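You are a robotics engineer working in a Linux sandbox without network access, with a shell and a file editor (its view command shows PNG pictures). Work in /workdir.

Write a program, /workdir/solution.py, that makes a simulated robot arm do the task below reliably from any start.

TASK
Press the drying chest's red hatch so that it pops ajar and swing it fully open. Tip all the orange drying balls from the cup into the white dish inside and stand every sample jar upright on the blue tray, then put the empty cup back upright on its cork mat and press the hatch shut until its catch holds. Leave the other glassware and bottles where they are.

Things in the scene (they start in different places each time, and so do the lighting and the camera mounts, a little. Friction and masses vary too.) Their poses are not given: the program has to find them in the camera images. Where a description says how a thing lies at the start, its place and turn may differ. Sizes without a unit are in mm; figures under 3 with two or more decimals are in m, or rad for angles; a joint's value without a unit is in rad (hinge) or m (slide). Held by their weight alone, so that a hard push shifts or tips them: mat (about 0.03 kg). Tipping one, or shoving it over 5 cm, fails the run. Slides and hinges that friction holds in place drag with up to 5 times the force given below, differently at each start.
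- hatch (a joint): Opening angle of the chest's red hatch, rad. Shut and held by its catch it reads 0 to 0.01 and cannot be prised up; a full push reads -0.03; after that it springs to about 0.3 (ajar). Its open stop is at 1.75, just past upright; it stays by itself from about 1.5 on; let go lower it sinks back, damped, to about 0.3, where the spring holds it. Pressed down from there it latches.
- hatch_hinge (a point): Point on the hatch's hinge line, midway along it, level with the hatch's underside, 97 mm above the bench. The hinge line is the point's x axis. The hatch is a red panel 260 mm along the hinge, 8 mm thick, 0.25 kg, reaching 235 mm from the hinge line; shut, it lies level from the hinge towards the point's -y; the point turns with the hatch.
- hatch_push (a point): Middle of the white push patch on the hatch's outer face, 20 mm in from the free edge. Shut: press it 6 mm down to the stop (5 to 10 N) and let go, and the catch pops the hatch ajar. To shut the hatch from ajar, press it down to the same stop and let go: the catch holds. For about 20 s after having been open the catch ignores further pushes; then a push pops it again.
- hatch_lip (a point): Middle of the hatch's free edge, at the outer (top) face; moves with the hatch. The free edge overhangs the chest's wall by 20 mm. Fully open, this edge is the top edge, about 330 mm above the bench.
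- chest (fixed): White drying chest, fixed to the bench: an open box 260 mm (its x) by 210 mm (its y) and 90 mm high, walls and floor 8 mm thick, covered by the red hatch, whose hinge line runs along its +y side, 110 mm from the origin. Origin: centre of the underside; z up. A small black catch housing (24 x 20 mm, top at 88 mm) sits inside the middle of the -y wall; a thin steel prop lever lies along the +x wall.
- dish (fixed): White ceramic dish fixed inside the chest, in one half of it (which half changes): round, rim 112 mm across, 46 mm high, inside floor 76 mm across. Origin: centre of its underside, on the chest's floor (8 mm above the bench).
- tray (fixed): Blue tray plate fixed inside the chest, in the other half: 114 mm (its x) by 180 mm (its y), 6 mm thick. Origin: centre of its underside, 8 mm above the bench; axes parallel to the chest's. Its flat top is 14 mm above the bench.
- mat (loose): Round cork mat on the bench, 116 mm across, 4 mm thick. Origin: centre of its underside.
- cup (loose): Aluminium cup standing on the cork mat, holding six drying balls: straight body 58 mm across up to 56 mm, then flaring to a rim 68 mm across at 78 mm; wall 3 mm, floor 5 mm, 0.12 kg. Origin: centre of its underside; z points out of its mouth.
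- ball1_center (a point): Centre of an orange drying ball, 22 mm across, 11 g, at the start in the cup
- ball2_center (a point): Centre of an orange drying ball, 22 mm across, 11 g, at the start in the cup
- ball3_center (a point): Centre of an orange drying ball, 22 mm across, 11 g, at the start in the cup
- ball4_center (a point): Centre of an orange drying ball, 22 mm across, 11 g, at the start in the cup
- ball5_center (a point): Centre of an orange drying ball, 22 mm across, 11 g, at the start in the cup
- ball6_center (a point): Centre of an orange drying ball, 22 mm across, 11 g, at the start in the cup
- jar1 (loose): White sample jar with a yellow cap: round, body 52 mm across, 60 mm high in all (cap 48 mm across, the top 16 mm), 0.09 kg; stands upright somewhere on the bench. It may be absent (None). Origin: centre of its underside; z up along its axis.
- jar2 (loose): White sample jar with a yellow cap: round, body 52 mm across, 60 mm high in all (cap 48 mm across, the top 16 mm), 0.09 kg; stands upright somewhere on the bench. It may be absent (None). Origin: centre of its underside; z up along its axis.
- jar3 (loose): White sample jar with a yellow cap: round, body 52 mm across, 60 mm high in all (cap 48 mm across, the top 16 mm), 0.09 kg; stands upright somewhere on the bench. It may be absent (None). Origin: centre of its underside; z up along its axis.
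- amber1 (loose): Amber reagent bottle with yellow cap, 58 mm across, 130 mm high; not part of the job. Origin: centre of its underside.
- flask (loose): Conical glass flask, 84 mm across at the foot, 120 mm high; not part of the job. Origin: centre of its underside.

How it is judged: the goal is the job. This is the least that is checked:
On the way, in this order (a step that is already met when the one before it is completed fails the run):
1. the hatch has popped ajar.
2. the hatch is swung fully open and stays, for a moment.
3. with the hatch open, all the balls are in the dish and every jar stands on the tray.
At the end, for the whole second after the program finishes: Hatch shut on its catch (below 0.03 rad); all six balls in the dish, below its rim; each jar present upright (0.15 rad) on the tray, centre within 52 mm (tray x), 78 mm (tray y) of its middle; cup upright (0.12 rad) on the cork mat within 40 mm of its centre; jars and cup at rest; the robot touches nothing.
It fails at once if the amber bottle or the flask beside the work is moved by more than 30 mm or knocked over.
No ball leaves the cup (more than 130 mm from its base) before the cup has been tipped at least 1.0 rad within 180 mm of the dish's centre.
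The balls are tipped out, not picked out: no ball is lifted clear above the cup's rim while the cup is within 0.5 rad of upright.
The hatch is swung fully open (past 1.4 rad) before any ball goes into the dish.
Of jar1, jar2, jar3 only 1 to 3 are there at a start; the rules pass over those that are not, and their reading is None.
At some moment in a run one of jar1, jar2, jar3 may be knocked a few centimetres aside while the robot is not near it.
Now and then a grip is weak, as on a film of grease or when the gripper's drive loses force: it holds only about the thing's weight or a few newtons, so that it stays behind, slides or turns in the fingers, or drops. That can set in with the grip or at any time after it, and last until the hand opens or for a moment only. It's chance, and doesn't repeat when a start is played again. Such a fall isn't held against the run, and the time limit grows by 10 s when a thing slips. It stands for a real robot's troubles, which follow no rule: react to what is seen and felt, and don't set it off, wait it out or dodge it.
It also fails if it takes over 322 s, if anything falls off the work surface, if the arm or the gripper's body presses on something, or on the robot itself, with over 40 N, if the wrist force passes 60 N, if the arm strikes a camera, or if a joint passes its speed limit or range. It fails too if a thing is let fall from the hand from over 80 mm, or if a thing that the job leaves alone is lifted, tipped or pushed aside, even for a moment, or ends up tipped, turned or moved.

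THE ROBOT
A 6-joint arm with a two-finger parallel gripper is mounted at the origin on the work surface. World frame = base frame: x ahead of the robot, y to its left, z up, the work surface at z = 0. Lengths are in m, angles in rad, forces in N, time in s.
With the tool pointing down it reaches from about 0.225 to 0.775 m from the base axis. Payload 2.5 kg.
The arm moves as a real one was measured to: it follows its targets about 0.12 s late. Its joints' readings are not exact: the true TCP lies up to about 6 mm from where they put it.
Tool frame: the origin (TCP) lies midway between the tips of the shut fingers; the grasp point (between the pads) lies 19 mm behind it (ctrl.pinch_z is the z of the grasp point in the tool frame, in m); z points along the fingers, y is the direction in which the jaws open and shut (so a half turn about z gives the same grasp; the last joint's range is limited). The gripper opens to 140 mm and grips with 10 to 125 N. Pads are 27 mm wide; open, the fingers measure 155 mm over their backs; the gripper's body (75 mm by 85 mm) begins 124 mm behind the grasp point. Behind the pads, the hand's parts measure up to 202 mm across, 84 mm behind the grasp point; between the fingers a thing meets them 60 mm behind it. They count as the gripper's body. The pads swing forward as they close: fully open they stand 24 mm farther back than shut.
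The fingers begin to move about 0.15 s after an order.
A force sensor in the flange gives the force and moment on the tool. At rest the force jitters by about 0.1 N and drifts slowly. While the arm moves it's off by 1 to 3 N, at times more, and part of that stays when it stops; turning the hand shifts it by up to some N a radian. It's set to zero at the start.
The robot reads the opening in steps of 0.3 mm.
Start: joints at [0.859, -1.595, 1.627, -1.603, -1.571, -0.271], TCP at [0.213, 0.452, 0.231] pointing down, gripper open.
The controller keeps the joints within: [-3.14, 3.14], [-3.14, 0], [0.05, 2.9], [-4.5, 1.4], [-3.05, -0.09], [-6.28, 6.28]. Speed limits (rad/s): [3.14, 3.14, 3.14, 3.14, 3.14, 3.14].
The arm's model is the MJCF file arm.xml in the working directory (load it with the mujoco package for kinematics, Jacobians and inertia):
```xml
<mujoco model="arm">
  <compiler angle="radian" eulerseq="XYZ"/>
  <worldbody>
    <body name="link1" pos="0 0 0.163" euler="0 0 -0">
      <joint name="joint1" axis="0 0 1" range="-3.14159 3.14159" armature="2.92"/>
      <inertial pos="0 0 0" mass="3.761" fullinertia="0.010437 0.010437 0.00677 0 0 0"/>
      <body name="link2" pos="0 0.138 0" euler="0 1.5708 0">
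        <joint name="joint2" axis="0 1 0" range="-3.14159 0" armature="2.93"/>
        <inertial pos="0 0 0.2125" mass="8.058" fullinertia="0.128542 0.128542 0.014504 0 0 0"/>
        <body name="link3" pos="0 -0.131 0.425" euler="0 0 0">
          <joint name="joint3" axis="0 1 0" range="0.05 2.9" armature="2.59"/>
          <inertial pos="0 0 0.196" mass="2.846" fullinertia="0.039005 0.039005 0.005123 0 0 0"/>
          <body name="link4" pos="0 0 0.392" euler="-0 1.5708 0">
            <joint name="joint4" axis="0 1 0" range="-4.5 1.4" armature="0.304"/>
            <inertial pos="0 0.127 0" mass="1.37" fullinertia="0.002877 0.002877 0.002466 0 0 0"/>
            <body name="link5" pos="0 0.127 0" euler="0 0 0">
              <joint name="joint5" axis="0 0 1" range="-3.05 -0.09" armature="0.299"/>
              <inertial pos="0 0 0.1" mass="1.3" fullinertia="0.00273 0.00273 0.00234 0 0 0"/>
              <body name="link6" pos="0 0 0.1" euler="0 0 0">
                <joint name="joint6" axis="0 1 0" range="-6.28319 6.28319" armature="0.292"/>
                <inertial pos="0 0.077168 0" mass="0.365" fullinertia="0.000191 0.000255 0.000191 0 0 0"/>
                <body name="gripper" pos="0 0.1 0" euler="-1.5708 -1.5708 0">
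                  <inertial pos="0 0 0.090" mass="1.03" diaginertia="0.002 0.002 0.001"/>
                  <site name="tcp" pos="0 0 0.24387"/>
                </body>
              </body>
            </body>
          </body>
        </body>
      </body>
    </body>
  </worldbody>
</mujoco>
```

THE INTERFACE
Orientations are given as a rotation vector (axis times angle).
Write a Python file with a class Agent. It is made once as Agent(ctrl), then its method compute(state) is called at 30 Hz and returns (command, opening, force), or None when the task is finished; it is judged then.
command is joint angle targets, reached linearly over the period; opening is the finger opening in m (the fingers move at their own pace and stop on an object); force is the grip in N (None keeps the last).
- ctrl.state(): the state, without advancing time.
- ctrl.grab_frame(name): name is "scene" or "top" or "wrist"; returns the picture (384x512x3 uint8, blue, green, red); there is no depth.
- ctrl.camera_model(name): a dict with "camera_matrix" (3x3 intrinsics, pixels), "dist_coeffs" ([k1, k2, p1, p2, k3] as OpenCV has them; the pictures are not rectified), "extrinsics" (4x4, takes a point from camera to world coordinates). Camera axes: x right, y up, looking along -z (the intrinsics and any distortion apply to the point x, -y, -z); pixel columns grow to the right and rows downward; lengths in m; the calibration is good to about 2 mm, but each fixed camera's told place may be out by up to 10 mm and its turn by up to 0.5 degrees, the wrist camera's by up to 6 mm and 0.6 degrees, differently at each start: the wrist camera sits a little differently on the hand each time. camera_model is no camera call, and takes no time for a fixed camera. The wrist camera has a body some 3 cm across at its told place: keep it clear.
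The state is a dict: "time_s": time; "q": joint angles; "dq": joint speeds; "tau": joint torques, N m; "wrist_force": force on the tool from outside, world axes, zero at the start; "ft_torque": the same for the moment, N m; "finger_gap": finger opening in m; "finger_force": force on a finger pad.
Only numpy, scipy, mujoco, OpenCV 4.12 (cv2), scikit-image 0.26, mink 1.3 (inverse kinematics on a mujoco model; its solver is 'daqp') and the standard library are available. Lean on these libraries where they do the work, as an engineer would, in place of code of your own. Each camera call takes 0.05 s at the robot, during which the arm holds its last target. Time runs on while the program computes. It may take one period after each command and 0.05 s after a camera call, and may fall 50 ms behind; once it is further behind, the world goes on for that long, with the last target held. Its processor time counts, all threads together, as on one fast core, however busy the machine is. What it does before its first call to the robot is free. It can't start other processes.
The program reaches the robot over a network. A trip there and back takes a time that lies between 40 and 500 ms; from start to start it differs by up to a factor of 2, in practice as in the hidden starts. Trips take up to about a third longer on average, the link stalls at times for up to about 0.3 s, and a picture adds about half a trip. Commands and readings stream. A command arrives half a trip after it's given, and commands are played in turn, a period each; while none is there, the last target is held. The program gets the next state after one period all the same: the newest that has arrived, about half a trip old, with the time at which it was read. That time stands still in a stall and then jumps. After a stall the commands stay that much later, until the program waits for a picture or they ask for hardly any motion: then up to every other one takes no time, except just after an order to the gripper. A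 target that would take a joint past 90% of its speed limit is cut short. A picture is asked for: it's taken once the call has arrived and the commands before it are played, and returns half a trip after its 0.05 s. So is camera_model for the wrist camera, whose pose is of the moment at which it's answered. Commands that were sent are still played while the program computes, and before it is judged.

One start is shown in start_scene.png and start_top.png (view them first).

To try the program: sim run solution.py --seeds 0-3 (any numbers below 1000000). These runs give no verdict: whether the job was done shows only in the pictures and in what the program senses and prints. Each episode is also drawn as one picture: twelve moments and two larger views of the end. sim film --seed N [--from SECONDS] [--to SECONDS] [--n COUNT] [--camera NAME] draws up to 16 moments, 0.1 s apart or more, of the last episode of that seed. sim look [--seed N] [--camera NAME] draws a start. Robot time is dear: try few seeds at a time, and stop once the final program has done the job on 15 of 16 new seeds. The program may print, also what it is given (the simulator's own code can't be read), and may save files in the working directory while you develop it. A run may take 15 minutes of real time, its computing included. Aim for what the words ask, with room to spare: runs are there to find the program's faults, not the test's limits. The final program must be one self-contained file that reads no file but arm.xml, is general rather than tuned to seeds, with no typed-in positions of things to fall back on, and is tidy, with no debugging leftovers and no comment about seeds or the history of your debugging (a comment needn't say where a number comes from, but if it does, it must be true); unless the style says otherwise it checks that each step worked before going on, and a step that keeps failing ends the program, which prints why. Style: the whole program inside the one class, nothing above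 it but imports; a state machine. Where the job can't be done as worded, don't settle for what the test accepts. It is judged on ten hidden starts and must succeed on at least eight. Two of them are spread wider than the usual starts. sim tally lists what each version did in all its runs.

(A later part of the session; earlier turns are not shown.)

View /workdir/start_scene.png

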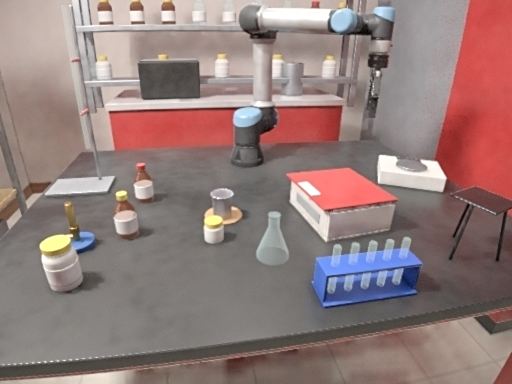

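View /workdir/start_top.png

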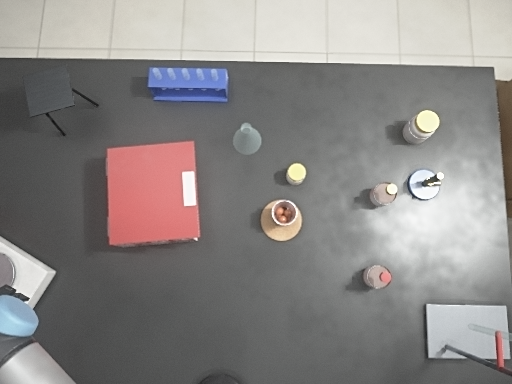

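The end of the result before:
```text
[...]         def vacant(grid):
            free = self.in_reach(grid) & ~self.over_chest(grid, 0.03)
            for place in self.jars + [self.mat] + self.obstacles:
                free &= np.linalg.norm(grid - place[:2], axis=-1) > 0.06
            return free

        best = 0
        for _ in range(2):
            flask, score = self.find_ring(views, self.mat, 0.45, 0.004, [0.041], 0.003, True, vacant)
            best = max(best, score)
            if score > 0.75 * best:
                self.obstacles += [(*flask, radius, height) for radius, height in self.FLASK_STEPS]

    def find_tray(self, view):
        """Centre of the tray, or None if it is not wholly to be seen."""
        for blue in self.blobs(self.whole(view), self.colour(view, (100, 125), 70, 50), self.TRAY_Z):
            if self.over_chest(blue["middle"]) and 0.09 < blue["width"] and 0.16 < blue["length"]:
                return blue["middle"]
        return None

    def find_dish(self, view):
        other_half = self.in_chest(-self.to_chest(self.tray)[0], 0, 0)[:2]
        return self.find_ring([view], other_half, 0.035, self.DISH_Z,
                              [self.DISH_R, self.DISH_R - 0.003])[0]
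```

View /workdir/pics/film_59_222.png

View /workdir/pics/film_59_219.png

```bash
cd /workdir && sim film --seed 222 --from 0 --to 0.1 --n 1 --camera top; sim tally | tail -8
```

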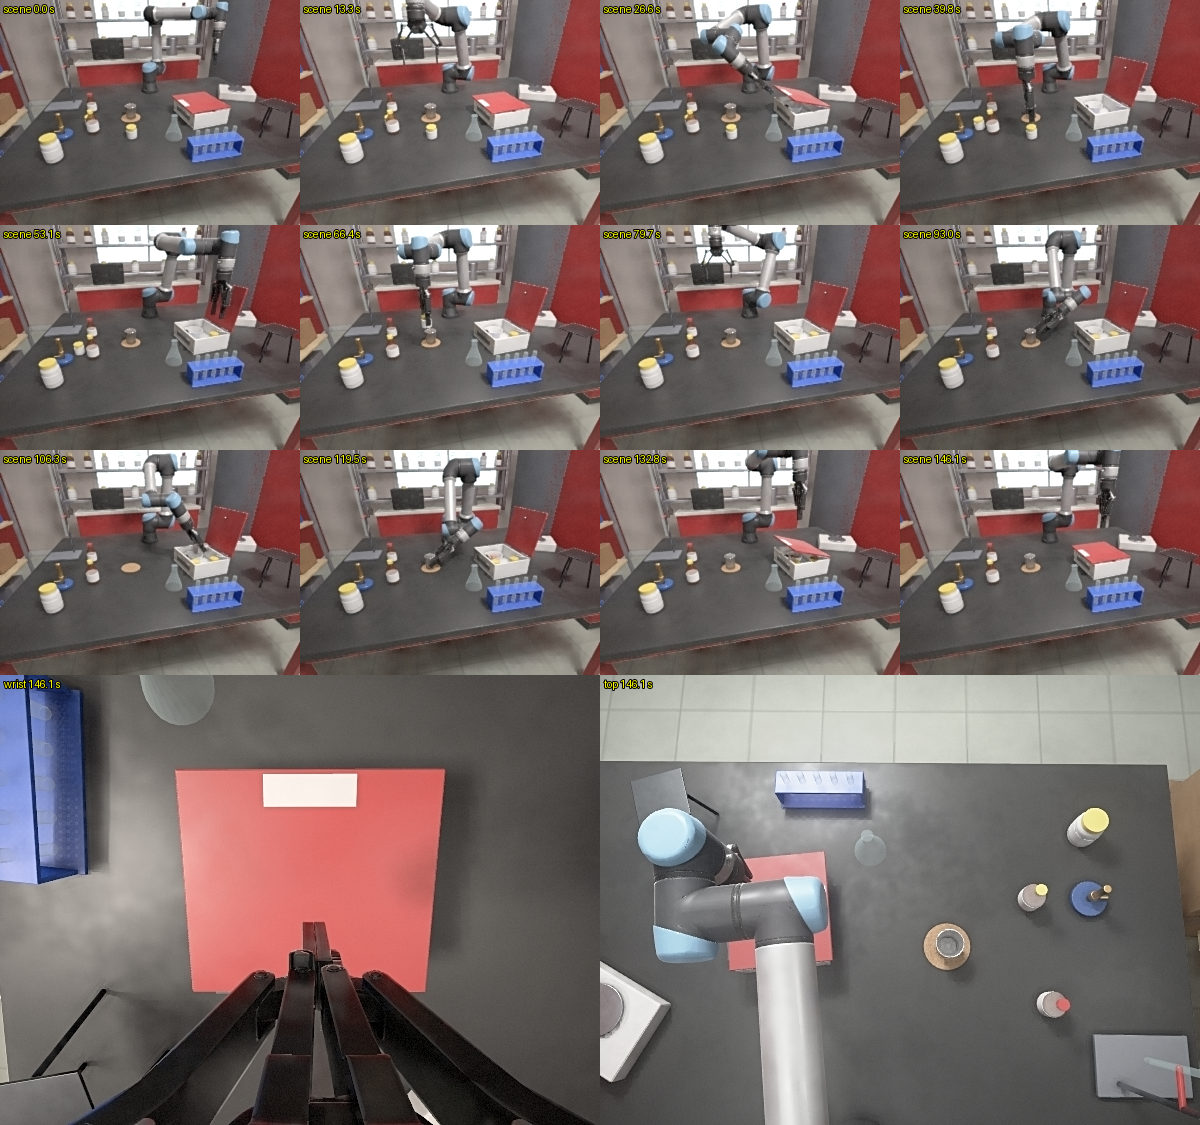

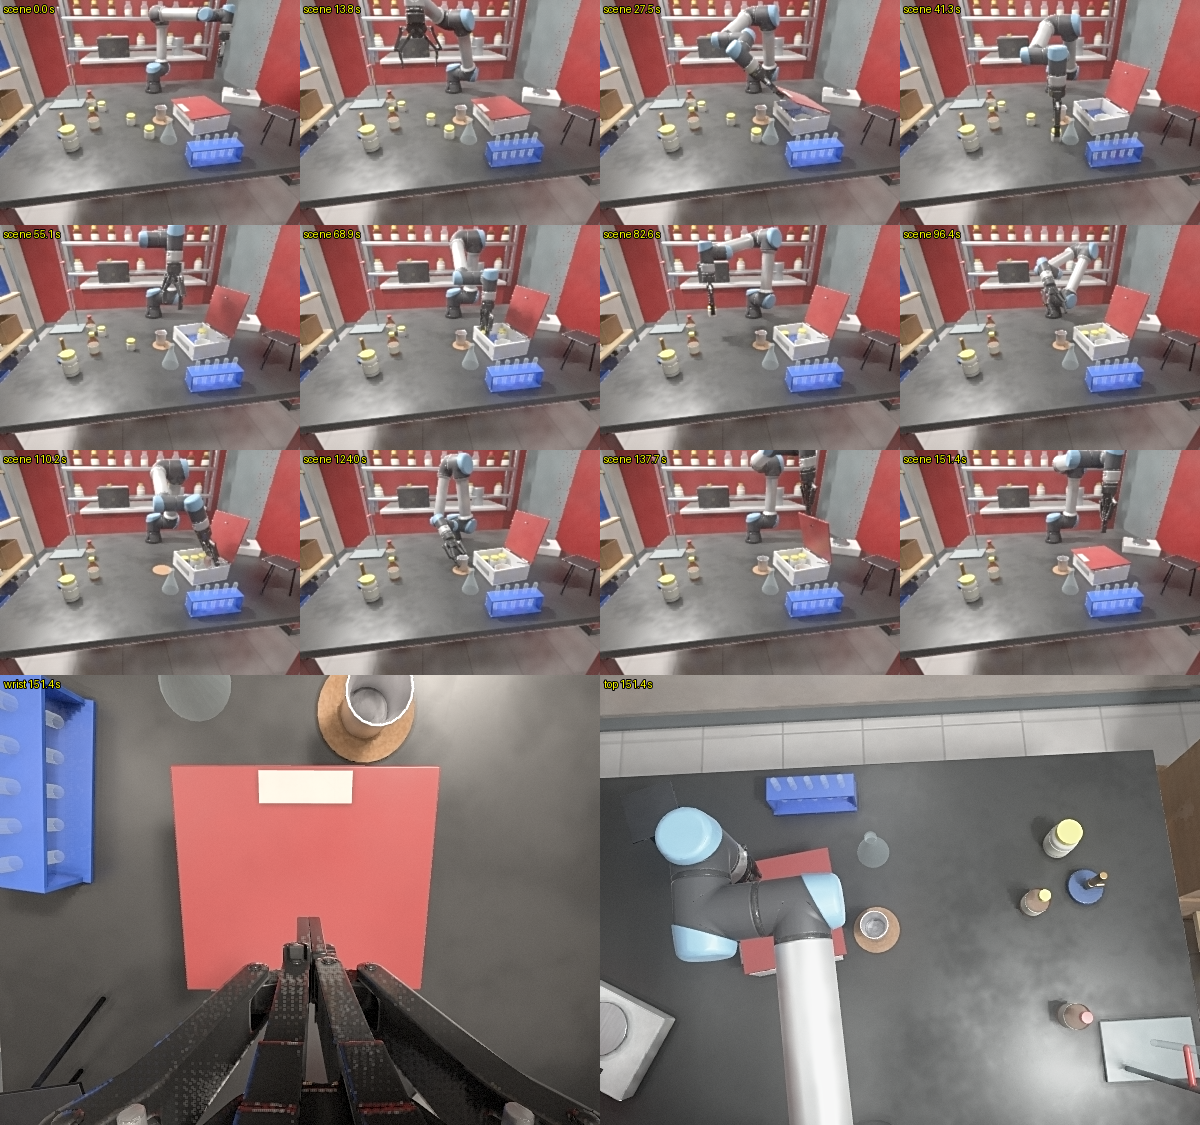

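```text
picture: /workdir/pics/part_111_222.png
version 8, dev/rec_solution.py: 4 runs, on seeds 0-1,8-9; peak wrist force 35 N, highest fall 69 mm, largest shift of a thing to be left alone 2 mm
version 9, dev/rec_solution.py: 4 runs, on seeds 7-8,16,20; peak wrist force 34 N, highest fall 37 mm, largest shift of a thing to be left alone 2 mm
version 10, dev/rec_solution.py: 8 runs, on seeds 11,13,16,18,28,33,38,45; peak wrist force 41 N, highest fall 83 mm, largest shift of a thing to be left alone 0 mm
version 11, dev/rec_solution.py: 4 runs, on seeds 7-8,16,20; peak wrist force 34 N, highest fall 53 mm, largest shift of a thing to be left alone 2 mm
version 12, dev/rec_solution.py: 1 runs, on seeds 16; peak wrist force 33 N, highest fall 54 mm, largest shift of a thing to be left alone 0 mm
version 13, solution.py: 16 runs, on seeds 200-215; peak wrist force 35 N, highest fall 88 mm, largest shift of a thing to be left alone 0 mm
version 14, solution.py: 8 runs, on seeds 216-223; peak wrist force 33 N, highest fall 67 mm, largest shift of a thing to be left alone 9 mm
version 15, solution.py as it stands: 2 runs, on seeds 219,222; peak wrist force 34 N, highest fall 52 mm, largest shift of a thing to be left alone 9 mm
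```

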